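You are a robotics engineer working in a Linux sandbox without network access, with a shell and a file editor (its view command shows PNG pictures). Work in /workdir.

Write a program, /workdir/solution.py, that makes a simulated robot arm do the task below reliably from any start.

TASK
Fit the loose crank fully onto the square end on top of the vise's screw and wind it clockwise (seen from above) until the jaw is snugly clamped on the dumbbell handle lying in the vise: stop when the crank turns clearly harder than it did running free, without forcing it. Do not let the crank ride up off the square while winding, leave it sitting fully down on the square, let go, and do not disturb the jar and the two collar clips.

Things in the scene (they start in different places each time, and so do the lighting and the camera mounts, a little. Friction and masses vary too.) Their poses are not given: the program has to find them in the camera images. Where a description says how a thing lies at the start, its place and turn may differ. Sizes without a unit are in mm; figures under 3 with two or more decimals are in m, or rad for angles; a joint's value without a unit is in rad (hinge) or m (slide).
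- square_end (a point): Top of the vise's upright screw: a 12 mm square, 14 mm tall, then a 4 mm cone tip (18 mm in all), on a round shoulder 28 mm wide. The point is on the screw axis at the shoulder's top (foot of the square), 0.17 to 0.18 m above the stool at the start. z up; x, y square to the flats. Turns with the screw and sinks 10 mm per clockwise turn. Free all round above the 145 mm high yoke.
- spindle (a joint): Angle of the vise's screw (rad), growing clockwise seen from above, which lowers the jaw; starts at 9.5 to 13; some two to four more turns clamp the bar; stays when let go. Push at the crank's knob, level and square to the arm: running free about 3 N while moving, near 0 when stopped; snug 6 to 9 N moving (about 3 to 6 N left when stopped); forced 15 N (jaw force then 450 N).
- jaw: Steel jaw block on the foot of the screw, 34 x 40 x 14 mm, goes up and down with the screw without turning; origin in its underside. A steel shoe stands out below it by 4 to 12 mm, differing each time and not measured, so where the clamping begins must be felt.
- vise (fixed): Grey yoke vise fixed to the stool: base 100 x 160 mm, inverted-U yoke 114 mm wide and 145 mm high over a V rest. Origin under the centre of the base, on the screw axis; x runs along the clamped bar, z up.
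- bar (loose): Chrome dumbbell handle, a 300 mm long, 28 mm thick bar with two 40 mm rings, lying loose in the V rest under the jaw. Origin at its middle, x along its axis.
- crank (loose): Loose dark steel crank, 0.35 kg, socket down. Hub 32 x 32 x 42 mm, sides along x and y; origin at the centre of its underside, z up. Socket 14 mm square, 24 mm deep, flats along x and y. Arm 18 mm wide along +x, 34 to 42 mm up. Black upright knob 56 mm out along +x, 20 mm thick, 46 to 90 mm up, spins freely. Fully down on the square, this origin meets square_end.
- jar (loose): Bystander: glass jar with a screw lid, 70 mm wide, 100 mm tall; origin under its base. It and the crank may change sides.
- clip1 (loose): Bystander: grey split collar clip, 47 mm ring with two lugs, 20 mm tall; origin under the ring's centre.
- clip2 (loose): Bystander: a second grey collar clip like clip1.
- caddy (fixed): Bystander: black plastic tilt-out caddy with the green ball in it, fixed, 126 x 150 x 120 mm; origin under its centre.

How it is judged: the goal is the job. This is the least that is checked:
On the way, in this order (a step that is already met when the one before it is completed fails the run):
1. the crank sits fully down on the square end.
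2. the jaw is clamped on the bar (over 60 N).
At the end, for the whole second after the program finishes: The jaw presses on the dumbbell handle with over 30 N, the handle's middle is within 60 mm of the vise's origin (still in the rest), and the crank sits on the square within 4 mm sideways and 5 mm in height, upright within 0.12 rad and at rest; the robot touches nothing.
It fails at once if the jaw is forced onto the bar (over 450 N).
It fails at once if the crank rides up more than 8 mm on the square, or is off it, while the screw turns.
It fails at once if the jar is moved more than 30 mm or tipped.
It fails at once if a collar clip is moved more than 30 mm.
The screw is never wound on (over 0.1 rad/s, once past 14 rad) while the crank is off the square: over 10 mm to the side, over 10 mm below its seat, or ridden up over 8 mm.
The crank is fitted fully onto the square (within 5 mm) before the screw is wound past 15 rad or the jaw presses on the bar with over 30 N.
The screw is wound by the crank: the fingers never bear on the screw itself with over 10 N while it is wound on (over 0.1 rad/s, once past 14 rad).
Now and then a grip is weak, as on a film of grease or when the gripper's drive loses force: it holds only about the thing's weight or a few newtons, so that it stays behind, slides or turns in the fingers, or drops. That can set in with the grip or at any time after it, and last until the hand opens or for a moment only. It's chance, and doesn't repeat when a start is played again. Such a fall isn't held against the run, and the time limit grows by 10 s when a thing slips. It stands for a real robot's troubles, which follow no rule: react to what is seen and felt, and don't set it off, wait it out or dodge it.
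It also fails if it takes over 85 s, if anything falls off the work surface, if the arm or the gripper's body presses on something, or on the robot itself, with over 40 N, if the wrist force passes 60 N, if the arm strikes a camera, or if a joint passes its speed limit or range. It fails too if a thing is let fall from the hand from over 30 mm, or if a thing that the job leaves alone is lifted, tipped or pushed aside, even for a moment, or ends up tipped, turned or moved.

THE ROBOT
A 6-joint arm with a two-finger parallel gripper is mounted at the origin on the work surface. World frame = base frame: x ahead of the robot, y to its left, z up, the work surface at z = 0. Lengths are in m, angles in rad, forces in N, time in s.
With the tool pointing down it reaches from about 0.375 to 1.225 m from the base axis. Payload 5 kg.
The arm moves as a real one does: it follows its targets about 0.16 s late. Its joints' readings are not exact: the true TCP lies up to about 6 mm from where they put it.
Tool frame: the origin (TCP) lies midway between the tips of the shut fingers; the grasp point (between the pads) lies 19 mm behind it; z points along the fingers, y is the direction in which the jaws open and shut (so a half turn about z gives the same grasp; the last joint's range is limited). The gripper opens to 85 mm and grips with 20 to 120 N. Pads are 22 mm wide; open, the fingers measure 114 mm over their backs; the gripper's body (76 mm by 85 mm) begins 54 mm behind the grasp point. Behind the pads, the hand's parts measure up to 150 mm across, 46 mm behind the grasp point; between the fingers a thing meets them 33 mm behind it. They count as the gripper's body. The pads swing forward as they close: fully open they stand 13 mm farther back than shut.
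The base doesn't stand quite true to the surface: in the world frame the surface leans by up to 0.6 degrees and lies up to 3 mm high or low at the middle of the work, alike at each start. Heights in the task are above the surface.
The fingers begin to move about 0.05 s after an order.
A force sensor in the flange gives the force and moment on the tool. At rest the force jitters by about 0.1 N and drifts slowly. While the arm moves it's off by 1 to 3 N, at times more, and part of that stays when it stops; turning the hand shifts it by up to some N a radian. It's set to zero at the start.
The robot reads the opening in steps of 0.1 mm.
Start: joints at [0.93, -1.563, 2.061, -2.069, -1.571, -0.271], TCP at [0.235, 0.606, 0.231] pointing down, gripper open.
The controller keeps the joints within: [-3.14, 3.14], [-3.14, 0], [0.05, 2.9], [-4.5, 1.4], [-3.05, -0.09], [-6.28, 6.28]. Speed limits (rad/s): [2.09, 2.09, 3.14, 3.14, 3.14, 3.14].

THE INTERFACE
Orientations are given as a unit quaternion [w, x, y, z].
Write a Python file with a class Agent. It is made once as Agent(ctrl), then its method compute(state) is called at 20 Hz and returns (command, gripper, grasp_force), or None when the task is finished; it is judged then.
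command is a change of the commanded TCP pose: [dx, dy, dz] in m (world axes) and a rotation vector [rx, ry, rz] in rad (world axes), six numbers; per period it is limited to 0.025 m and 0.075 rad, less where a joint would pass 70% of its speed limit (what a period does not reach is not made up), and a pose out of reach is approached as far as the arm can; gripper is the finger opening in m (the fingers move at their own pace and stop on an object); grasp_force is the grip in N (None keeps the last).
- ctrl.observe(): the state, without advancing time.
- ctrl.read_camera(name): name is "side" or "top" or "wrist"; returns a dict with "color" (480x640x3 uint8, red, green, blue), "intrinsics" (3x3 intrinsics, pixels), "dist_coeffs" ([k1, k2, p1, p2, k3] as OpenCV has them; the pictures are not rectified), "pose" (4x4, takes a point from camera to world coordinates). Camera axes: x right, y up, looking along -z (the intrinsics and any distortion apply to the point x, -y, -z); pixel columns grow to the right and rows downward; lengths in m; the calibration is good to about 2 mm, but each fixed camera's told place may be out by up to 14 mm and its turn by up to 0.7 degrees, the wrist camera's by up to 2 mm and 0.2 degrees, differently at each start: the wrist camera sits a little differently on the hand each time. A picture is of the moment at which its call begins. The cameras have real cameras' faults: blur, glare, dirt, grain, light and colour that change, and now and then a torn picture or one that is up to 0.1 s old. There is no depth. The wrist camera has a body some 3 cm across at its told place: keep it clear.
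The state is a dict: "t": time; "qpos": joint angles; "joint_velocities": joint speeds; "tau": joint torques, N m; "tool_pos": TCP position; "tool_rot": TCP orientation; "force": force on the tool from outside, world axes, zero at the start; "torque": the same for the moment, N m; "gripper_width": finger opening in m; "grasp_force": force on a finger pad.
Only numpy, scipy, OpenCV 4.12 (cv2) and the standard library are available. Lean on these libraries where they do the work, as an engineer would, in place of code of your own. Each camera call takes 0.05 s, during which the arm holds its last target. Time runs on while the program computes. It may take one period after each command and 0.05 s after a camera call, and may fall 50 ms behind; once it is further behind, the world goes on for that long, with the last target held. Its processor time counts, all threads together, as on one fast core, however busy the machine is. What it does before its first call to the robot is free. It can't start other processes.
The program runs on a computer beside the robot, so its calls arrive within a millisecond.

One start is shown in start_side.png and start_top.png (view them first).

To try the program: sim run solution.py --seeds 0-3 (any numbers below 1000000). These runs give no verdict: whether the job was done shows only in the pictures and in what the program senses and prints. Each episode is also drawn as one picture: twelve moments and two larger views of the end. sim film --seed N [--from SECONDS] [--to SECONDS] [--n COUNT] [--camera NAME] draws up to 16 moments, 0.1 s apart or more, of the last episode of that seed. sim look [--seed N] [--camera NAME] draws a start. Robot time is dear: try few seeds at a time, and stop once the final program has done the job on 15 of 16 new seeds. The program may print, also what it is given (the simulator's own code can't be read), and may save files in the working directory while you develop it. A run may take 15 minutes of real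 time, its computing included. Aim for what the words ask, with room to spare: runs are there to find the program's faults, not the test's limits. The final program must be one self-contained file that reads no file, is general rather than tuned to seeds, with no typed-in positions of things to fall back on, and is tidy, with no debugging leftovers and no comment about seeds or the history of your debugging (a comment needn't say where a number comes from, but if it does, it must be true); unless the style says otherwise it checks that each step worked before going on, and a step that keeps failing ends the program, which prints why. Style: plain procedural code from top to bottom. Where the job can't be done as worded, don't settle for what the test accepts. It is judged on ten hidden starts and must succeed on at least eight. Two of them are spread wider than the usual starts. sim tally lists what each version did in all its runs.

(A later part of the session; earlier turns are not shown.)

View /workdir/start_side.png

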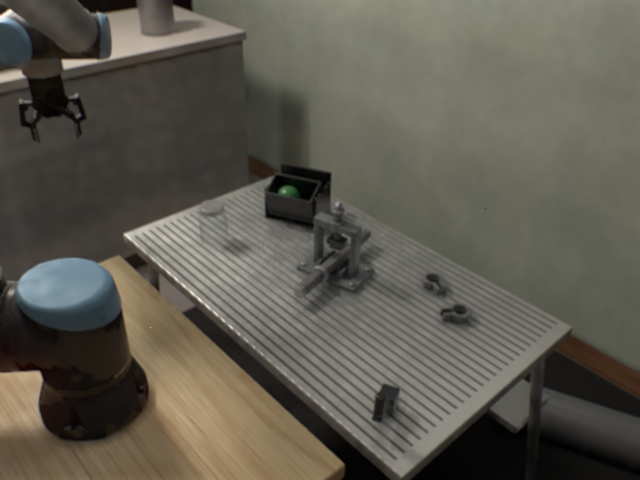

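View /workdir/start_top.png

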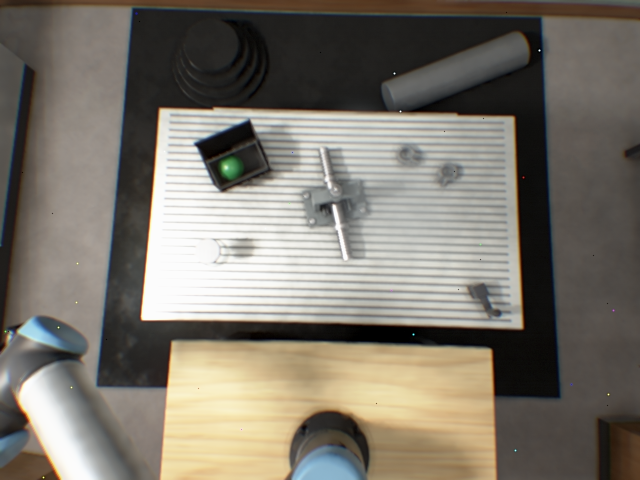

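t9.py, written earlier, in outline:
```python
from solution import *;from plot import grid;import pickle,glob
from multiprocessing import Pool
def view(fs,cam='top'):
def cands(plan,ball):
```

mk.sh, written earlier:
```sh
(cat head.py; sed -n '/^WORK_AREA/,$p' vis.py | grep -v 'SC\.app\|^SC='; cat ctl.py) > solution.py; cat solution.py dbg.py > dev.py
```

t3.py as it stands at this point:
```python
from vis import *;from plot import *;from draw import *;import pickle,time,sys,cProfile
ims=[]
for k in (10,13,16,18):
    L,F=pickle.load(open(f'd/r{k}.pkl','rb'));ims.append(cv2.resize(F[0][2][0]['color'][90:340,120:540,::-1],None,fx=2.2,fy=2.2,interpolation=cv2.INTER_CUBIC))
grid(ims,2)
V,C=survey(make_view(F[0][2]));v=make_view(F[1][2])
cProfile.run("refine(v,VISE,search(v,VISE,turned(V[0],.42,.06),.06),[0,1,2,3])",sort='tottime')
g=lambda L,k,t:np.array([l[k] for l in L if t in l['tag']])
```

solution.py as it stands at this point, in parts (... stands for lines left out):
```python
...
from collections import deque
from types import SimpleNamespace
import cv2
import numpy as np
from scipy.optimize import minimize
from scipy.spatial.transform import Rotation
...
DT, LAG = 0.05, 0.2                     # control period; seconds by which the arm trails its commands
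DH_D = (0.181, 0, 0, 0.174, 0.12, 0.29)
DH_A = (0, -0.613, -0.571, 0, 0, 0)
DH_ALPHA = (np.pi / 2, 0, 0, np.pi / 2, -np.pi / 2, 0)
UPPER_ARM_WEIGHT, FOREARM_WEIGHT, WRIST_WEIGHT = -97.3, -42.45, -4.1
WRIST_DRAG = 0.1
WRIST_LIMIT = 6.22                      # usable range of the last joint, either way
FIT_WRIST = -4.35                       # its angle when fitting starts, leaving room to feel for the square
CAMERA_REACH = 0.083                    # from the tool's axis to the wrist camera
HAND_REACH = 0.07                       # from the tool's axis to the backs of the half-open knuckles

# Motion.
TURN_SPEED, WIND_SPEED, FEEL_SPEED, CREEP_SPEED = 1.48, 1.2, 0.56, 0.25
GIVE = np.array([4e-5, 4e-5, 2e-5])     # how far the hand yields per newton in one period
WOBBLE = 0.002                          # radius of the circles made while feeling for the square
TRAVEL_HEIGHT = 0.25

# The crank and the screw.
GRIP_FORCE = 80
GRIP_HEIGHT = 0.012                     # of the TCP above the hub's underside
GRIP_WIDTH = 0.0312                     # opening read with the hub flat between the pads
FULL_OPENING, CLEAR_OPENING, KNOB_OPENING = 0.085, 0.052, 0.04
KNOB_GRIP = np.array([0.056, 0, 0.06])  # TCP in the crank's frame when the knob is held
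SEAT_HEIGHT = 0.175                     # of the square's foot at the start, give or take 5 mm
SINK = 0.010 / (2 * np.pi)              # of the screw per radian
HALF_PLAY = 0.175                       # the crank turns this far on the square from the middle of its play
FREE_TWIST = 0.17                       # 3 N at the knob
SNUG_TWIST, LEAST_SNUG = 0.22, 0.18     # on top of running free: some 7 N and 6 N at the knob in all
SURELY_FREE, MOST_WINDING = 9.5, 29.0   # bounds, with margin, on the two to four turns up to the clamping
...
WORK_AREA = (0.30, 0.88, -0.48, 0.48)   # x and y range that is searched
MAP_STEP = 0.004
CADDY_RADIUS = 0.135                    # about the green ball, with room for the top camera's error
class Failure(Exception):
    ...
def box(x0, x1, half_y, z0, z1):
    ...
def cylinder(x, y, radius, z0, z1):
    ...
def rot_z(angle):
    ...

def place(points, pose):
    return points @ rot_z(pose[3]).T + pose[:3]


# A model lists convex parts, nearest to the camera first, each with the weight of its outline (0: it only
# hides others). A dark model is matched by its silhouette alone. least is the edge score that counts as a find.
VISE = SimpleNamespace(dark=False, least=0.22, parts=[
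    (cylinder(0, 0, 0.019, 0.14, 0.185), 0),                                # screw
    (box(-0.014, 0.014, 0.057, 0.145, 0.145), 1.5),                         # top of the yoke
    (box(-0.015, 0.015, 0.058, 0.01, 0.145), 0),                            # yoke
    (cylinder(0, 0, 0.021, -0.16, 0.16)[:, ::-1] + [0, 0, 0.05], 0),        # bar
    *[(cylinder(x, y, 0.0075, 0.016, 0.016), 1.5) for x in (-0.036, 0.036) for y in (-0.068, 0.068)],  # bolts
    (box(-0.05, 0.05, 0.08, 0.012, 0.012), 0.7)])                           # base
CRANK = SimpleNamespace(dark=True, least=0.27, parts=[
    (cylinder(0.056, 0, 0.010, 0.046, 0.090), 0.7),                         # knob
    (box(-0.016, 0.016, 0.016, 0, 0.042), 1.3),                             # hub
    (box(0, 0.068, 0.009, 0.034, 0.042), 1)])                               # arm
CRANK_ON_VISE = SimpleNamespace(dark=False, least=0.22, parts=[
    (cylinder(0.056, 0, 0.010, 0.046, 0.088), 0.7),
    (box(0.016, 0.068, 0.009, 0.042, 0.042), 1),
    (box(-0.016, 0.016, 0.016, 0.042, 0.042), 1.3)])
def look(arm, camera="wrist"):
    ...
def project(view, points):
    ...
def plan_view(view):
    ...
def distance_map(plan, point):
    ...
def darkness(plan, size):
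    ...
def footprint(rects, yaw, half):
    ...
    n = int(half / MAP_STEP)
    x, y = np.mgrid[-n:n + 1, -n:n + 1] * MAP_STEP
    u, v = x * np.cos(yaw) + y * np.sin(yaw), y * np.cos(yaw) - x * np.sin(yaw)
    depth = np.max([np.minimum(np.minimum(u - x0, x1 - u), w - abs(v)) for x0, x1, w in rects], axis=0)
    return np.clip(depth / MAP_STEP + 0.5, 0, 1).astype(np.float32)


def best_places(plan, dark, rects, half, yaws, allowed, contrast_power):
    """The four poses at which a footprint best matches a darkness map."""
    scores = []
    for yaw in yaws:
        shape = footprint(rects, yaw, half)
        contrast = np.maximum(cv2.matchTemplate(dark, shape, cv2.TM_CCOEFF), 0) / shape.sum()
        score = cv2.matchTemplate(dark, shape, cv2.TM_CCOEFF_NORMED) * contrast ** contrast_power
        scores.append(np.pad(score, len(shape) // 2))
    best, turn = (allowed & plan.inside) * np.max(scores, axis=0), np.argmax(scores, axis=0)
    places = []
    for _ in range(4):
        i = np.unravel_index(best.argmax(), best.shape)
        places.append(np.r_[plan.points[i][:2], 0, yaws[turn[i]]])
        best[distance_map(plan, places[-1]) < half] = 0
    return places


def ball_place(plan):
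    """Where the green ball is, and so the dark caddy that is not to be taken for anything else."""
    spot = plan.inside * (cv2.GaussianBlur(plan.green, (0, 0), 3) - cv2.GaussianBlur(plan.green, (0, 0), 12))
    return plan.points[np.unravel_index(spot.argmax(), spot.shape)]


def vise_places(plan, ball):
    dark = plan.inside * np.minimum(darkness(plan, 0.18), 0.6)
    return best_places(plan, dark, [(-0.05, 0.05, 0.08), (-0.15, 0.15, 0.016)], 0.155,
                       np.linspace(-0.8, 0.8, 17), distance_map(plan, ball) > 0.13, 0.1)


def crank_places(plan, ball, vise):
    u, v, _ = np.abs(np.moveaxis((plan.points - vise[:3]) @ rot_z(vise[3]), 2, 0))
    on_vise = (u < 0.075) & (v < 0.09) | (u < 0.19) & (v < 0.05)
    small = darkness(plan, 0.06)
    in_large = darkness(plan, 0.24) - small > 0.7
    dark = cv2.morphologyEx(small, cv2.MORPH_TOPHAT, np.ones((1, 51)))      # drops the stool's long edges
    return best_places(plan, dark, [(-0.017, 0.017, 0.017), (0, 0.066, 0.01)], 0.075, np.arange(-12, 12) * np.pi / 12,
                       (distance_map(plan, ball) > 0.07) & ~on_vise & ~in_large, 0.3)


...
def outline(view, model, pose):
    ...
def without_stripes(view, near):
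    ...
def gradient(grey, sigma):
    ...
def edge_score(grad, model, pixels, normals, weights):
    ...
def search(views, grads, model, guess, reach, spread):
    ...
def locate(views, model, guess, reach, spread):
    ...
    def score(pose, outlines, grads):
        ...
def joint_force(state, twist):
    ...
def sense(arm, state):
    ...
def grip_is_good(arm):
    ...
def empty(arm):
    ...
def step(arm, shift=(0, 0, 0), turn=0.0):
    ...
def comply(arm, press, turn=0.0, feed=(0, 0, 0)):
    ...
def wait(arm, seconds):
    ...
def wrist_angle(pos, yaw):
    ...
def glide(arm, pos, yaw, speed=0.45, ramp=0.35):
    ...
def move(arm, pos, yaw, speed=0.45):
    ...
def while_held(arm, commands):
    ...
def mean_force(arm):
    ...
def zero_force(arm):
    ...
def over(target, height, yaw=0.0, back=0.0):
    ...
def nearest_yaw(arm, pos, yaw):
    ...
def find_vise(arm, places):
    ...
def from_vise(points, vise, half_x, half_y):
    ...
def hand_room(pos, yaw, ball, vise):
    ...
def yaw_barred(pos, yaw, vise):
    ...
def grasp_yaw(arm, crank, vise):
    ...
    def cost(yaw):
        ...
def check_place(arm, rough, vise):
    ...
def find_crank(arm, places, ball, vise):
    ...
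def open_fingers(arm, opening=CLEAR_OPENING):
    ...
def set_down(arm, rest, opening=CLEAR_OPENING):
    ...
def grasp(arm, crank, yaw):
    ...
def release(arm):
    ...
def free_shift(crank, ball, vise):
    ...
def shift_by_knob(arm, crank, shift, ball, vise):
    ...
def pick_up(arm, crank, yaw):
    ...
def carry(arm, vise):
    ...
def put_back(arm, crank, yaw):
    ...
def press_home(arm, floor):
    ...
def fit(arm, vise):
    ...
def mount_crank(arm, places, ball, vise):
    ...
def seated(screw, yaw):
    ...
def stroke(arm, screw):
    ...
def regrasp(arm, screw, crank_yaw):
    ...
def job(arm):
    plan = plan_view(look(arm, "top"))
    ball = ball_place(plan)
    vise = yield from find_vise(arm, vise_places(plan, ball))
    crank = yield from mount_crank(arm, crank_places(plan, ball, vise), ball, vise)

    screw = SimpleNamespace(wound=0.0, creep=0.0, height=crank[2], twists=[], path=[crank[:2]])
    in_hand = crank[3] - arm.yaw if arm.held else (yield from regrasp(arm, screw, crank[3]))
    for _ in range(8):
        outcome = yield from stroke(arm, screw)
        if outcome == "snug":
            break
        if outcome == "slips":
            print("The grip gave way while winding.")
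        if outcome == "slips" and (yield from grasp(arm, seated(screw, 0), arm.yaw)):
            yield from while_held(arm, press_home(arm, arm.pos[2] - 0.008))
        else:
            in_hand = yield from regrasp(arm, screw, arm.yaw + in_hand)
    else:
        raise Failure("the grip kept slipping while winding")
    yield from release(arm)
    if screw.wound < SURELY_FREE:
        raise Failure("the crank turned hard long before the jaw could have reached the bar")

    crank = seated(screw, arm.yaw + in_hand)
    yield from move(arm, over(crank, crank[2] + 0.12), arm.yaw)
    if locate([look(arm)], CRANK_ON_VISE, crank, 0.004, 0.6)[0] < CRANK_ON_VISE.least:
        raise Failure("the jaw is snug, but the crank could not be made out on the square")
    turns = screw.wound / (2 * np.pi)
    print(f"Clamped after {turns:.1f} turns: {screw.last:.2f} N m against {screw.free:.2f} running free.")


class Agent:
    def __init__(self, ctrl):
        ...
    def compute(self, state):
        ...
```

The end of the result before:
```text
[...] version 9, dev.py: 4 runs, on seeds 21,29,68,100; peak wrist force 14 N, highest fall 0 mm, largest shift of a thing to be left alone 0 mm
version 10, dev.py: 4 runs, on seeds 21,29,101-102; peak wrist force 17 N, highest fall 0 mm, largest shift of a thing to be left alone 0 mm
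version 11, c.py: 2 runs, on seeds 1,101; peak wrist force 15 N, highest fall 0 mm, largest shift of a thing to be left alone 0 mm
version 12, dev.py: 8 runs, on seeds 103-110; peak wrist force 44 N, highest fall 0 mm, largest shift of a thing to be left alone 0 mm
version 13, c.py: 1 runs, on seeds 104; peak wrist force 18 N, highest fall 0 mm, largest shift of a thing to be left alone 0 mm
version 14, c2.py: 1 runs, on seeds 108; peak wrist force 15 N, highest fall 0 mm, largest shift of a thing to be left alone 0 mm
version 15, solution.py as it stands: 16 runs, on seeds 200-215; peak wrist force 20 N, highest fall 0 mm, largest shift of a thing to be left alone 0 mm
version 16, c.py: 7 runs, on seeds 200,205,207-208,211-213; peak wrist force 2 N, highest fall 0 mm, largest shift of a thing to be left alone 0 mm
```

```bash
cd /workdir && sed -n 257,552p solution.py
```

```text
            scores = scores + edge_score(grad, model, h[..., :2] / h[..., 2:], normals, weights)
        found.append((scores.max(), pose + np.r_[shifts[scores.argmax()], 0]))
    return [pose for _, pose in sorted(found, key=lambda f: -f[0])[:4]]


def locate(views, model, guess, reach, spread):
    """(score, pose) of a model near a guess, over all the views: a grid search, then a climb on coarse and on
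    fine edges. Only the vise's height is fitted; the crank's follows from what it stands on."""
    coarse = [gradient(without_stripes(v, guess), 2.0) if model is VISE else gradient(v.grey, 1.4) for v in views]
    fine = [gradient(v.grey, 1.1) for v in views]
    axes = np.diag([0.001, 0.001, 0.002, 0.015])[[True, True, model is VISE, True]]
    simplex = np.vstack([np.zeros(len(axes)), np.eye(len(axes))])

    def score(pose, outlines, grads):
        return np.mean([edge_score(grad, model, project(view, place(points, pose))[None], normals, weights)
                        for view, grad, (points, normals, weights) in zip(views, grads, outlines)])

    results = []
    for pose in search(views, coarse, model, guess, reach, spread):
        for grads in (coarse, fine):
            outlines = [outline(view, model, pose) for view in views]
            best = minimize(lambda change: -score(pose + change @ axes, outlines, grads), simplex[0],
                            method="Nelder-Mead", options={"initial_simplex": simplex, "xatol": 0.05, "fatol": 1e-3})
            pose = pose + best.x @ axes
        results.append((min(score(pose, outlines, coarse), -best.fun), pose))
    return max(results, key=lambda r: r[0])


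# ---------------------------------------------------------------- touch

def joint_force(state, twist):
    """Force on the tool, from the joint torques of a slow arm pointing down; it does not shift as the hand turns.

    The last joint's own torque is largely inertia, so the moment about the vertical is passed in.
    """
    q = state["qpos"]
    frame, jacobian_t = np.diag([-1.0, -1, 1, 1]), []
    for angle, d, a, alpha in zip(q, DH_D, DH_A, DH_ALPHA):
        jacobian_t.append(np.r_[np.cross(frame[:3, 2], state["tool_pos"] - frame[:3, 3]), frame[:3, 2]])
        link = np.eye(4)
        link[:3, :3] = Rotation.from_euler("ZX", [angle, alpha]).as_matrix()
        link[:3, 3] = rot_z(angle) @ [a, 0, d]
        frame = frame @ link
    elbow = WRIST_WEIGHT + FOREARM_WEIGHT * np.cos(q[1] + q[2])
    load = np.array([0, elbow + UPPER_ARM_WEIGHT * np.cos(q[1]), elbow, WRIST_WEIGHT, 0, 0]) - state["tau"]
    load[5] = -twist
    return np.linalg.solve(jacobian_t, load)[:3]


def sense(arm, state):
    """Update the felt force, the twist (the moment against clockwise turning) and whether the grip has held.

    The flange sensor's offset changes as the hand turns; at steady speed the last joint's torque corrects it.
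    """
    arm.state = state
    speed = state["joint_velocities"][5]
    arm.speeds.append(speed)
    if np.ptp(arm.speeds) < 0.01 and np.ptp(arm.turns) < 1e-4:
        drive = state["tau"][5] - WRIST_DRAG * speed
        arm.twist_offset += 0.3 * (state["torque"][2] - drive - arm.twist_offset)
    arm.twists.append(state["torque"][2] - arm.twist_offset)
    arm.twist = np.mean(arm.twists)
    arm.force = joint_force(state, arm.twist) - arm.tare
    arm.held = arm.held and grip_is_good(arm)


def grip_is_good(arm):
    """Whether the hub lies flat between the pads and they press on it as hard as they should."""
    return abs(arm.state["gripper_width"] - GRIP_WIDTH) < 0.0015 and arm.state["grasp_force"] > 0.75 * GRIP_FORCE


def empty(arm):
    return arm.state["gripper_width"] < 0.01


# ---------------------------------------------------------------- motion

def step(arm, shift=(0, 0, 0), turn=0.0):
    """The command for one period: shift the target and turn it anticlockwise."""
    arm.turns.append(wrist_angle(arm.pos + shift, turn) - wrist_angle(arm.pos, 0))
    arm.pos = arm.pos + shift
    arm.yaw += turn
    return np.r_[shift, 0, 0, turn], arm.opening, GRIP_FORCE


def comply(arm, press, turn=0.0, feed=(0, 0, 0)):
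    """One period of giving way sideways while pressing down with the given force; the last joint makes the turn."""
    shift = np.clip((arm.force - [0, 0, press]) * GIVE, -0.0006, 0.0006) + feed
    return step(arm, shift, turn + wrist_angle(arm.pos + shift, 0) - wrist_angle(arm.pos, 0))


def wait(arm, seconds):
    for _ in range(round(seconds / DT)):
        yield step(arm)


def wrist_angle(pos, yaw):
    """The last joint's angle with the tool pointing down; it grows as the hand turns clockwise."""
    return np.arctan2(pos[1], pos[0]) - np.arcsin(DH_D[3] / np.hypot(pos[0], pos[1])) - yaw


def glide(arm, pos, yaw, speed=0.45, ramp=0.35):
    """Send the target along a straight line, taking ramp seconds to speed up and to slow down."""
    shift, turn = pos - arm.pos, yaw - arm.yaw
    wrist_turn = wrist_angle(pos, yaw) - wrist_angle(arm.pos, arm.yaw)
    seconds = max(np.linalg.norm(shift) / speed, abs(turn) / TURN_SPEED, abs(wrist_turn) / 1.6, 0.15)
    shares = np.convolve(np.ones(int(seconds / DT) + 1), np.ones(round(ramp / DT)))
    for share in shares / shares.sum():
        yield step(arm, share * shift, share * turn)


def move(arm, pos, yaw, speed=0.45):
    """Glide to a pose, come to rest, and check that the arm got there."""
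    for _ in range(3):
        yield from glide(arm, pos, yaw, speed)
        for k in range(30):
            yield step(arm)
            if k > 2 and np.abs(arm.state["joint_velocities"]).max() < 0.01:
                break
        reached = arm.state["qpos"][0] - arm.state["qpos"][5]
        if np.linalg.norm(arm.state["tool_pos"] - pos) < 0.002 and abs(reached - yaw) < 0.01:
            return
        arm.pos, arm.yaw = arm.state["tool_pos"].copy(), reached
    raise Failure(f"the arm cannot reach {np.round(pos, 3)}")


def while_held(arm, commands):
    """Pass commands on as long as the grip is good. True if they all went out."""
    for command in commands:
        yield command
        if not arm.held:
            return False
    return True


def mean_force(arm):
    """The felt force once the arm is still."""
    samples = []
    for _ in range(6):
        yield step(arm)
        samples.append(arm.force)
    return np.mean(samples[3:], axis=0)


def zero_force(arm):
    arm.tare = arm.tare + (yield from mean_force(arm))
    arm.force = np.zeros(3)


def over(target, height, yaw=0.0, back=0.0):
    """TCP position above a target, drawn back so that the wrist camera comes more nearly over it."""
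    return np.r_[target[:2], height] - rot_z(yaw) @ [back, 0, 0]


def nearest_yaw(arm, pos, yaw):
    """Of the hand yaws a half turn apart, the nearest that the last joint allows."""
    yaws = [y for y in yaw + np.pi * np.arange(-6, 7) if abs(wrist_angle(pos, y)) < WRIST_LIMIT - 0.15]
    return min(yaws, key=lambda y: abs(y - arm.yaw))


# ---------------------------------------------------------------- finding things

def find_vise(arm, places):
    """The vise's pose from two opposite views that agree; what they differ by is the wrist camera's own error."""
    for rough in [places[0], *places]:
        yaw = nearest_yaw(arm, rough, rough[3] + np.pi / 2)
        other = yaw + np.pi if wrist_angle(rough, yaw + np.pi) > 0.2 - WRIST_LIMIT else yaw - np.pi
        yield from move(arm, over(rough, TRAVEL_HEIGHT, yaw, 0.03), yaw)
        score, first = locate([look(arm)], VISE, rough, 0.07, 0.36)
        if score < VISE.least:
            continue
        yield from move(arm, over(first, TRAVEL_HEIGHT, other, 0.03), other)
        score, second = locate([look(arm)], VISE, first * [1, 1, 0, 1], 0.03, 0.18)
        if score > VISE.least and np.linalg.norm((first - second)[:2]) < 0.011 and abs(first[3] - second[3]) < 0.06:
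            arm.camera_error = rot_z(-yaw) @ np.r_[(first - second)[:2] / 2, 0]
            return (first + second) / 2
    raise Failure("the vise was not found")


def from_vise(points, vise, half_x, half_y):
    """Least level distance from points to the bar or to a rectangle about the screw."""
    local = np.abs((points - vise[:3]) @ rot_z(vise[3]))[:, :2]
    return min(np.linalg.norm(np.maximum(local - half, 0), axis=1).min() for half in ([half_x, half_y], [0.18, 0.005]))


def hand_room(pos, yaw, ball, vise):
    """Level distance from the knuckles of a lowered hand to the caddy, the yoke and the bar."""
    points = place(np.outer(np.linspace(-1, 1, 5), [0, HAND_REACH, 0]), np.r_[pos[:3], yaw])
    from_caddy = np.linalg.norm((points - ball)[:, :2], axis=1).min() - CADDY_RADIUS
    return min(from_caddy, from_vise(points, vise, 0.016, 0.06))


def yaw_barred(pos, yaw, vise):
    """Whether a low hand at this yaw has its camera too near the vise, or its last joint out of range."""
    camera = pos[:3] + rot_z(yaw) @ [CAMERA_REACH, 0, 0]
    return np.linalg.norm((camera - vise[:3])[:2]) < 0.12 or abs(wrist_angle(pos, yaw)) > WRIST_LIMIT - 0.1


def grasp_yaw(arm, crank, vise):
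    """Hand yaw that closes the fingers across the hub, with the least turning before and after."""
    def cost(yaw):
        return abs(yaw - arm.yaw) + abs(wrist_angle(crank, yaw) - FIT_WRIST) + 100 * yaw_barred(crank, yaw, vise)

    return min(crank[3] + np.pi * np.arange(-6, 7), key=cost)


def check_place(arm, rough, vise):
    """Look for the standing crank near a rough place. If it is there, stop above it and return its pose."""
    rough = np.r_[rough[:2], vise[2], rough[3]]
    yaw = grasp_yaw(arm, rough, vise)
    yield from move(arm, over(rough, TRAVEL_HEIGHT, yaw, 0.04), yaw)
    views = [look(arm)]
    score, far = locate(views, CRANK, rough, 0.07, np.pi)
    if CRANK.least < score < 1.7 * CRANK.least:
        # Shadows and reflections shift against the crank when it is seen from other places.
        for side in (0.09, -0.09):
            yield from move(arm, over(rough, TRAVEL_HEIGHT, yaw, -0.03) + rot_z(yaw) @ [0, side, 0], yaw)
            views.append(look(arm))
        score, far = locate(views, CRANK, rough, 0.07, np.pi)
    if score < CRANK.least:
        return None
    yaw = grasp_yaw(arm, far, vise)
    if abs(yaw - arm.yaw) > 0.5 or len(views) > 1:
        yield from glide(arm, over(far, TRAVEL_HEIGHT), yaw)
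    yield from move(arm, over(far, far[2] + 0.14), yaw)
    score, near = locate(views + [look(arm)], CRANK, far, 0.006, 0.14)
    if score > CRANK.least:
        return near
    yield from glide(arm, over(far, TRAVEL_HEIGHT), yaw)
    return None


def find_crank(arm, places, ball, vise):
    """Try the likely places first, then scan each half of the work area with the wrist camera."""
    for rough in places:
        crank = yield from check_place(arm, rough, vise)
        if crank is not None:
            return crank
    x0, x1, y0, y1 = WORK_AREA
    halves = [np.array([(x0 + x1) / 2, y0 + share * (y1 - y0), 0.45]) for share in (0.27, 0.73)]
    for pos in sorted(halves, key=lambda p: abs(p[1] - arm.pos[1])):
        yield from move(arm, pos, nearest_yaw(arm, pos, np.pi / 2))
        view = look(arm)
        fits = [locate([view], CRANK, rough, 0.024, np.pi) for rough in crank_places(plan_view(view), ball, vise)]
        for score, rough in sorted(fits, key=lambda f: -f[0])[:2]:
            crank = (yield from check_place(arm, rough, vise)) if score > 1.1 * CRANK.least else None
            if crank is not None:
                return crank
    raise Failure("the crank was not found standing on its hub")


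# ---------------------------------------------------------------- bringing the crank to the square

def open_fingers(arm, opening=CLEAR_OPENING):
    closed, arm.opening = arm.opening == 0, opening
    yield from wait(arm, 0.3 * closed)


def set_down(arm, rest, opening=CLEAR_OPENING):
    """Sink slowly to the height the crank was taken at and let go; sooner if it has slid down and touches first."""
    hanging = arm.state["force"][2]
    while not empty(arm) and arm.pos[2] > rest:
        if arm.state["force"][2] > hanging + 8:
            yield step(arm, [0, 0, 0.002])
            break
        yield step(arm, [0, 0, -0.0006])
    yield from open_fingers(arm, opening)


def grasp(arm, crank, yaw):
    """Close on the hub, coming from above or from beside it, and once more if need be. True if the grip is good."""
    for _ in range(2):
        yield from open_fingers(arm)
        yield from move(arm, over(crank, crank[2] + GRIP_HEIGHT), yaw, 0.25)
        yield from zero_force(arm)
        arm.opening = 0
        yield from wait(arm, 0.4)
        arm.held = grip_is_good(arm)
        if arm.held:
            return True
        print("The grip is weak or crooked.")
    return False


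def release(arm):
    """Open the fingers and rise until they are above the knob."""
    yield from open_fingers(arm)
    yield from glide(arm, arm.pos + [0, 0, 0.11], arm.yaw, 0.3)


def free_shift(crank, ball, vise):
    """The shortest straight shift of the crank that gives the hand room at its hub, or else the roomiest."""
    x0, x1, y0, y1 = WORK_AREA
    body = place(np.outer([-0.016, 0.02, 0.06], [1, 0, 0]), crank)
    best, most = np.zeros(3), -1.0
    for distance in np.arange(0.02, 0.13, 0.02):
```

```bash
cd /workdir && cat > t11.py <<'E'
from t9 import *
def scoremap(dark,p):
    S=[]
    for yaw in Y:
        shape=footprint(R,yaw,.155)
        c=np.maximum(cv2.matchTemplate(dark,shape,cv2.TM_CCOEFF),0)/shape.sum()
        S.append(np.pad(cv2.matchTemplate(dark,shape,cv2.TM_CCOEFF_NORMED)*c**p,len(shape)//2))
    return np.array(S)
Y=np.linspace(-.8,.8,17)
def run2(fn):
    im=cv2.imread(fn);v=view([dict(f0,color=im[...,::-1].copy())]);plan=plan_view(v);b=ball_place(plan)
    d=distance_map(plan,b);keep=plan.inside*np.clip((d-.09)/.04,0,1).astype(np.float32)
    dark=darkness(plan,.18);gy=np.abs(cv2.Sobel(plan.light,cv2.CV_32F,1,0));gy=cv2.GaussianBlur(np.minimum(gy,.5),(0,0),1.2)
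    ms=[keep*np.minimum(dark,.4),keep*(gy+.5*np.minimum(dark,.4)),keep*(gy+np.minimum(dark,.4)),keep*(gy+.75*np.minimum(dark,.5)),plan.inside*np.minimum(dark,.6)]
    return np.array([best_places(plan,m.astype(np.float32),R,.155,Y,d>.13,p) for m,p in zip(ms,(.3,.3,.3,.3,.1))])
if __name__=='__main__':
    fs=sorted(glob.glob('top/*.png'));C=np.array(Pool(4).map(run2,fs));pickle.dump((fs,C),open('d/vc.pkl','wb'))
    T=np.median(C[:,:,0],axis=1)
    print('range',T.min(0),T.max(0))
    for k in range(5):
        e=np.abs(C[:,k]-T[:,None]);ok=(e[...,:2].max(-1)<.04)&(e[...,3]<.3)
        print(k,[(fs[i][4:-4],int(ok[i].argmax()) if ok[i].any() else None,(C[i,k,0]-T[i]).round(2)[[0,1,3]].tolist()) for i in range(len(fs)) if not ok[i,0]])
E
OMP_NUM_THREADS=1 python t11.py
```

```text
range [ 0.424 -0.168  0.    -0.3  ] [0.704 0.136 0.    0.5  ]
0 [('20', 1, [-0.14, 0.43, -0.8]), ('241', None, [0.0, 0.01, -0.3]), ('248', None, [-0.07, 0.02, -0.9]), ('317', None, [-0.11, 0.03, -0.9])]
1 [('251', 1, [-0.15, 0.38, 0.5]), ('258', 1, [0.2, 0.25, 0.9])]
2 []
3 []
4 [('2', None, [-0.27, -0.24, -0.8]), ('211', None, [-0.14, -0.46, 0.7]), ('213', 1, [-0.18, -0.35, -0.7]), ('226', None, [-0.0, -0.02, 0.3]), ('230', 1, [0.14, -0.33, -0.7]), ('231', 1, [0.04, 0.45, 0.1]), ('241', None, [0.0, 0.01, -0.3]), ('248', None, [-0.08, 0.02, -0.9]), ('275', None, [-0.32, 0.18, 0.3])]
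```

```bash
cd /workdir && cp solution.py d/solution_v15.py && python - <<'E'
s=open('solution.py').read()
a=s.index('def vise_places');b=s.index('def crank_places')
s=s[:a]+'''def vise_places(plan, ball):
    """The vise shows as a darker patch or, under glare, by edges that cross the stool's stripes."""
    from_ball = distance_map(plan, ball)
    edges = cv2.GaussianBlur(np.minimum(abs(cv2.Sobel(plan.light, cv2.CV_32F, 1, 0)), 0.5), (0, 0), 1.2)
    marks = (edges + np.minimum(darkness(plan, 0.18), 0.4)) * plan.inside * np.clip((from_ball - 0.09) / 0.04, 0, 1)
    return best_places(plan, marks.astype(np.float32), [(-0.05, 0.05, 0.08), (-0.15, 0.15, 0.016)], 0.155,
                       np.linspace(-0.8, 0.8, 17), from_ball > 0.13)


'''+s[b:]
s=s.replace("yaws, allowed, contrast_power):","yaws, allowed):").replace("contrast ** contrast_power","contrast ** 0.3").replace("& ~on_vise & ~in_large, 0.3)","& ~on_vise & ~in_large)")
a=s.index('def find_vise');b=s.index('def from_vise')
s=s[:a]+'''def scan(arm, share):
    """A wrist picture from high up, the given share of the way across the work area."""
    x0, x1, y0, y1 = WORK_AREA
    pos = np.array([(x0 + x1) / 2, y0 + share * (y1 - y0), SCAN_HEIGHT])
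    yield from move(arm, pos, nearest_yaw(arm, pos, np.pi / 2))
    return look(arm)


def check_vise(arm, rough):
    """The vise's pose if two opposite views agree on it; what they differ by is the wrist camera's own error."""
    yaw = nearest_yaw(arm, rough, rough[3] + np.pi / 2)
    other = yaw + np.pi if wrist_angle(rough, yaw + np.pi) > 0.2 - WRIST_LIMIT else yaw - np.pi
    yield from move(arm, over(rough, TRAVEL_HEIGHT, yaw, 0.03), yaw)
    first_score, first = locate([look(arm)], VISE, rough, 0.07, 0.42)
    if first_score < 0.75 * VISE.least:
        return None
    yield from move(arm, over(first, TRAVEL_HEIGHT, other, 0.03), other)
    second_score, second = locate([look(arm)], VISE, first * [1, 1, 0, 1], 0.03, 0.18)
    agree = np.linalg.norm((first - second)[:2]) < 0.011 and abs(first[3] - second[3]) < 0.06
    if not agree or np.sqrt(first_score * second_score) < VISE.least:
        return None
    arm.camera_error = rot_z(-yaw) @ np.r_[(first - second)[:2] / 2, 0]
    return (first + second) / 2


def find_vise(arm, places, ball):
    """Try the top camera's best place, then the best in a wrist picture from high up, then the other places."""
    vise = yield from check_vise(arm, places[0])
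    if vise is not None:
        return vise
    view = yield from scan(arm, 0.5)
    fits = [locate([view], VISE, rough, 0.04, 0.3) for rough in places[:2] + vise_places(plan_view(view), ball)[:2]]
    for rough in [max(fits, key=lambda f: f[0])[1] * [1, 1, 0, 1], *places]:
        vise = yield from check_vise(arm, rough)
        if vise is not None:
            return vise
    raise Failure("the vise was not found")


'''+s[b:]
s=s.replace('''    x0, x1, y0, y1 = WORK_AREA
    halves = [np.array([(x0 + x1) / 2, y0 + share * (y1 - y0), 0.45]) for share in (0.27, 0.73)]
    for pos in sorted(halves, key=lambda p: abs(p[1] - arm.pos[1])):
        yield from move(arm, pos, nearest_yaw(arm, pos, np.pi / 2))
        view = look(arm)
''','''    for share in (0.27, 0.73) if arm.pos[1] < 0 else (0.73, 0.27):
        view = yield from scan(arm, share)
''')
s=s.replace("TRAVEL_HEIGHT = 0.25\n","TRAVEL_HEIGHT, SCAN_HEIGHT = 0.25, 0.45\n")
s=s.replace("find_vise(arm, vise_places(plan, ball))","find_vise(arm, vise_places(plan, ball), ball)")
s=s.replace("VISE = SimpleNamespace(dark=False, least=0.22","VISE = SimpleNamespace(dark=False, least=0.21",1)
open('solution.py','w').write(s)
E
diff d/solution_v15.py solution.py | grep least
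cat > t12.py <<'E'
from t9 import *
import time
def one(k):
    L,F=pickle.load(open(f'd/r{k}.pkl','rb'));o=[]
    try:
        pl=plan_view(view(F[0][2]));r=vise_places(pl,ball_place(pl))[0]
        t=time.process_time();s1,a=locate([view(F[1][2])],VISE,r,.07,.42);t=time.process_time()-t;s2,b=locate([view(F[2][2])],VISE,a*[1,1,0,1],.03,.18)
        return '%d %.2f %.2f d%.1f dy%.3f rough %s t%.2f'%(k,s1,s2,1e3*np.linalg.norm((a-b)[:2]),a[3]-b[3],(r-a).round(3),t)
    except Exception as e: return f'{k} {e}'
print('\n'.join(Pool(4).map(one,range(5,54))))
E
OMP_NUM_THREADS=1 python t12.py
```

```text
< VISE = SimpleNamespace(dark=False, least=0.22, parts=[
> VISE = SimpleNamespace(dark=False, least=0.21, parts=[
<         if score < VISE.least:
<         if score > VISE.least and np.linalg.norm((first - second)[:2]) < 0.011 and abs(first[3] - second[3]) < 0.06:
>     if first_score < 0.75 * VISE.least:
>     if not agree or np.sqrt(first_score * second_score) < VISE.least:
5 0.40 0.30 d2.9 dy0.012 rough [-0.002 -0.015 -0.002 -0.023] t0.43
6 0.00 0.10 d9.9 dy0.082 rough [0.07 0.07 0.   0.42] t0.84
7 0.34 0.44 d2.1 dy0.015 rough [-0.006 -0.005 -0.004  0.04 ] t0.38
8 0.45 0.37 d4.1 dy-0.008 rough [-0.008  0.012  0.002 -0.01 ] t0.39
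9 0.45 0.28 d4.4 dy-0.011 rough [-0.009  0.027  0.002  0.001] t0.43
10 0.41 0.34 d5.6 dy0.006 rough [ 0.005  0.03   0.003 -0.039] t0.44
11 0.30 0.33 d1.6 dy0.003 rough [-0.002  0.015  0.001  0.06 ] t0.41
12 0.38 0.52 d4.5 dy-0.005 rough [-0.02  -0.018 -0.001  0.04 ] t0.39
13 0.31 0.38 d5.5 dy0.000 rough [-0.005  0.004 -0.007  0.017] t0.46
14 0.40 0.37 d2.9 dy-0.008 rough [-0.009  0.017  0.002  0.027] t0.47
15 0.28 0.37 d5.2 dy0.003 rough [ 0.017 -0.019  0.001  0.018] t0.43
16 0.40 0.44 d2.9 dy0.008 rough [-0.002  0.001  0.001 -0.059] t0.44
17 0.34 0.35 d5.9 dy-0.008 rough [-0.018 -0.02   0.002  0.091] t0.42
18 0.46 0.35 d3.4 dy-0.016 rough [0.016 0.023 0.001 0.039] t0.46
19 0.34 0.33 d3.6 dy-0.001 rough [-0.007  0.005 -0.002  0.044] t0.43
20 0.00 0.12 d31.6 dy-0.218 rough [0.07 0.07 0.   0.42] t0.88
21 0.34 0.44 d3.4 dy0.004 rough [-0.01  -0.015  0.     0.029] t0.42
22 0.29 0.40 d5.1 dy0.008 rough [ 0.017 -0.019  0.001  0.016] t0.42
23 0.35 0.41 d2.5 dy-0.001 rough [-0.002  0.003  0.001  0.057] t0.45
24 0.32 0.29 d8.3 dy-0.034 rough [-0.022  0.006  0.002  0.014] t0.40
25 0.41 0.33 d6.1 dy0.011 rough [ 0.005  0.03   0.003 -0.04 ] t0.47
26 0.46 0.38 d3.5 dy-0.014 rough [0.016 0.023 0.001 0.039] t0.44
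27 0.35 0.41 d2.6 dy-0.001 rough [-0.002  0.003  0.001  0.057] t0.45
28 0.30 0.31 d4.9 dy0.014 rough [-0.001 -0.034 -0.001 -0.02 ] t0.48
29 0.38 0.50 d4.3 dy-0.008 rough [-0.02  -0.018 -0.001  0.046] t0.39
30 0.46 0.37 d3.4 dy-0.014 rough [0.016 0.023 0.001 0.039] t0.39
31 0.41 0.32 d4.1 dy-0.012 rough [-0.004  0.02   0.003 -0.047] t0.39
32 0.38 0.31 d4.1 dy-0.015 rough [0.003 0.029 0.005 0.04 ] t0.40
33 0.38 0.51 d4.3 dy-0.007 rough [-0.02  -0.018 -0.001  0.046] t0.43
34 0.35 0.40 d2.6 dy-0.001 rough [-0.002  0.003  0.001  0.057] t0.46
35 0.41 0.33 d4.0 dy-0.013 rough [-0.004  0.02   0.003 -0.047] t0.41
36 0.34 0.41 d7.2 dy0.007 rough [ 0.001  0.006 -0.001  0.033] t0.41
37 0.48 0.42 d4.7 dy-0.010 rough [-0.019  0.028  0.002  0.037] t0.40
38 0.31 0.47 d3.6 dy0.005 rough [-0.012 -0.025  0.001  0.022] t0.42
39 0.34 0.36 d1.6 dy-0.011 rough [-0.023  0.004  0.002  0.02 ] t0.44
40 0.37 0.36 d3.2 dy0.011 rough [-0.004  0.023  0.002 -0.015] t0.41
41 0.39 0.46 d4.5 dy0.004 rough [-0.028 -0.006  0.    -0.018] t0.36
42 0.34 0.39 d3.9 dy0.019 rough [-0.003 -0.013 -0.001 -0.05 ] t0.39
43 0.45 0.40 d2.0 dy0.004 rough [-0.008 -0.006 -0.     0.007] t0.41
44 0.42 0.33 d3.7 dy0.007 rough [-0.037  0.016  0.002 -0.006] t0.41
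45 0.48 0.42 d4.7 dy-0.009 rough [-0.019  0.028  0.002  0.037] t0.49
46 0.39 0.46 d4.6 dy0.003 rough [-0.028 -0.006  0.    -0.018] t0.48
47 0.29 0.22 d2.9 dy0.016 rough [-0.01   0.012 -0.002 -0.036] t0.47
48 0.00 0.07 d34.0 dy-0.095 rough [0.07 0.07 0.   0.42] t0.75
49 0.20 0.17 d25.3 dy0.043 rough [ 0.02   0.04  -0.001 -0.01 ] t0.40
50 0.00 0.15 d11.8 dy0.239 rough [0.07 0.07 0.   0.42] t0.73
51 0.41 0.33 d5.4 dy0.001 rough [-0.002 -0.006  0.002 -0.008] t0.41
52 0.29 0.34 d7.5 dy-0.029 rough [-0.024  0.009  0.001  0.021] t0.39
53 0.39 0.46 d7.6 dy-0.013 rough [-0.041  0.007  0.003  0.072] t0.39
```

```bash
cd /workdir && sed -i 's/    if m is CRANK_ON_VISE: print(.*/&\n    if m is VISE: print("vise %.2f"%r[0],r[1],"guess",a[0])/' dbg.py && sh mk.sh && sim run dev.py --seeds 208,211,212,213 2>&1 | tail -70
```

```text
seed 208: ran (58.72 s, 1.87 s of it while the program computed)
  peaks (forces smoothed over 0.04 s; joint_speed as a share of its limit): {'wrist_N': 14.45, 'joint_speed': 0.5}
  printed:
    vise 0.30 [ 0.6105 -0.0685 -0.0007  0.0383] guess [ 0.6   -0.056  0.     0.   ]
    vise 0.21 [ 0.6123 -0.0703  0.003  -0.0274] guess [ 0.6105 -0.0685 -0.      0.0383]
    vise 0.25 [ 0.6096 -0.0762  0.0355  0.0555] guess [ 0.6   -0.056  0.     0.   ]
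    vise 0.00 [ 0.548 -0.396  0.     0.3  ] guess [ 0.588 -0.356  0.     0.6  ]
    vise 0.25 [ 0.6112 -0.0699  0.0004  0.0134] guess [ 0.616 -0.068  0.     0.   ]
    vise 0.24 [ 0.3721  0.3205  0.0113 -0.0179] guess [0.38  0.324 0.    0.   ]
    vise 0.22 [ 0.6116 -0.0708  0.0002  0.0119] guess [ 0.6112 -0.0699  0.      0.0134]
    vise 0.28 [ 0.6095 -0.069  -0.0021  0.0148] guess [ 0.6116 -0.0708  0.      0.0119]
    onvise 0.38 [ 0.0014 -0.0015  0.      0.0513]
    onvise 0.48 [ 0.0006 -0.0001  0.     -0.0339]
    Clamped after 2.9 turns: 0.41 N m against 0.16 running free.
    log 56
seed 211: ran (50.54 s, 0.79 s of it while the program computed)
  peaks (forces smoothed over 0.04 s; joint_speed as a share of its limit): {'wrist_N': 13.59, 'joint_speed': 0.47}
  printed:
    vise 0.27 [ 0.5797  0.1042 -0.0005  0.0957] guess [0.556 0.096 0.    0.1  ]
    vise 0.27 [0.5843 0.1026 0.0024 0.0843] guess [ 0.5797  0.1042 -0.      0.0957]
    onvise 0.52 [0.0004 0.0005 0.     0.012 ]
    The grip gave way while winding.
    onvise 0.58 [ 0.0003 -0.0002  0.     -0.0158]
    Clamped after 2.7 turns: 0.41 N m against 0.16 running free.
    log 54
seed 212: ran (55.04 s, 0.89 s of it while the program computed)
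  peaks (forces smoothed over 0.04 s; joint_speed as a share of its limit): {'wrist_N': 14.58, 'joint_speed': 0.58}
  printed:
    vise 0.26 [ 0.4398 -0.1277 -0.0051  0.1618] guess [ 0.44 -0.14  0.    0.2 ]
    vise 0.37 [ 0.4449 -0.1212 -0.0021  0.1512] guess [ 0.4398 -0.1277 -0.      0.1618]
    The crank did not come up properly.
    onvise 0.43 [0.0009 0.     0.     0.0038]
    onvise 0.46 [-0.0003 -0.0004  0.     -0.0147]
    Clamped after 3.1 turns: 0.42 N m against 0.17 running free.
    log 55
seed 213: ran (60.23 s, 1.13 s of it while the program computed)
  peaks (forces smoothed over 0.04 s; joint_speed as a share of its limit): {'wrist_N': 13.57, 'joint_speed': 0.5}
  printed:
    vise 0.38 [ 0.611   0.1016  0.     -0.0638] guess [ 0.552  0.116  0.    -0.1  ]
    vise 0.42 [ 0.6137  0.1016 -0.0028 -0.0699] guess [ 0.611   0.1016  0.     -0.0638]
    The crank did not come up properly.
    The crank did not come up properly.
    The crank slipped or would not go on: picking it up again.
    onvise 0.46 [ 0.0034 -0.0006  0.     -0.038 ]
    onvise 0.41 [ 0.0015 -0.0004  0.      0.0159]
    Clamped after 2.8 turns: 0.40 N m against 0.17 running free.
    log 57
seed 208 drawn, picture: /workdir/pics/film_80_208.png
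seed 211 drawn, picture: /workdir/pics/film_80_211.png
seed 212 drawn, picture: /workdir/pics/film_80_212.png
seed 213 drawn, picture: /workdir/pics/film_80_213.png
4 run
```

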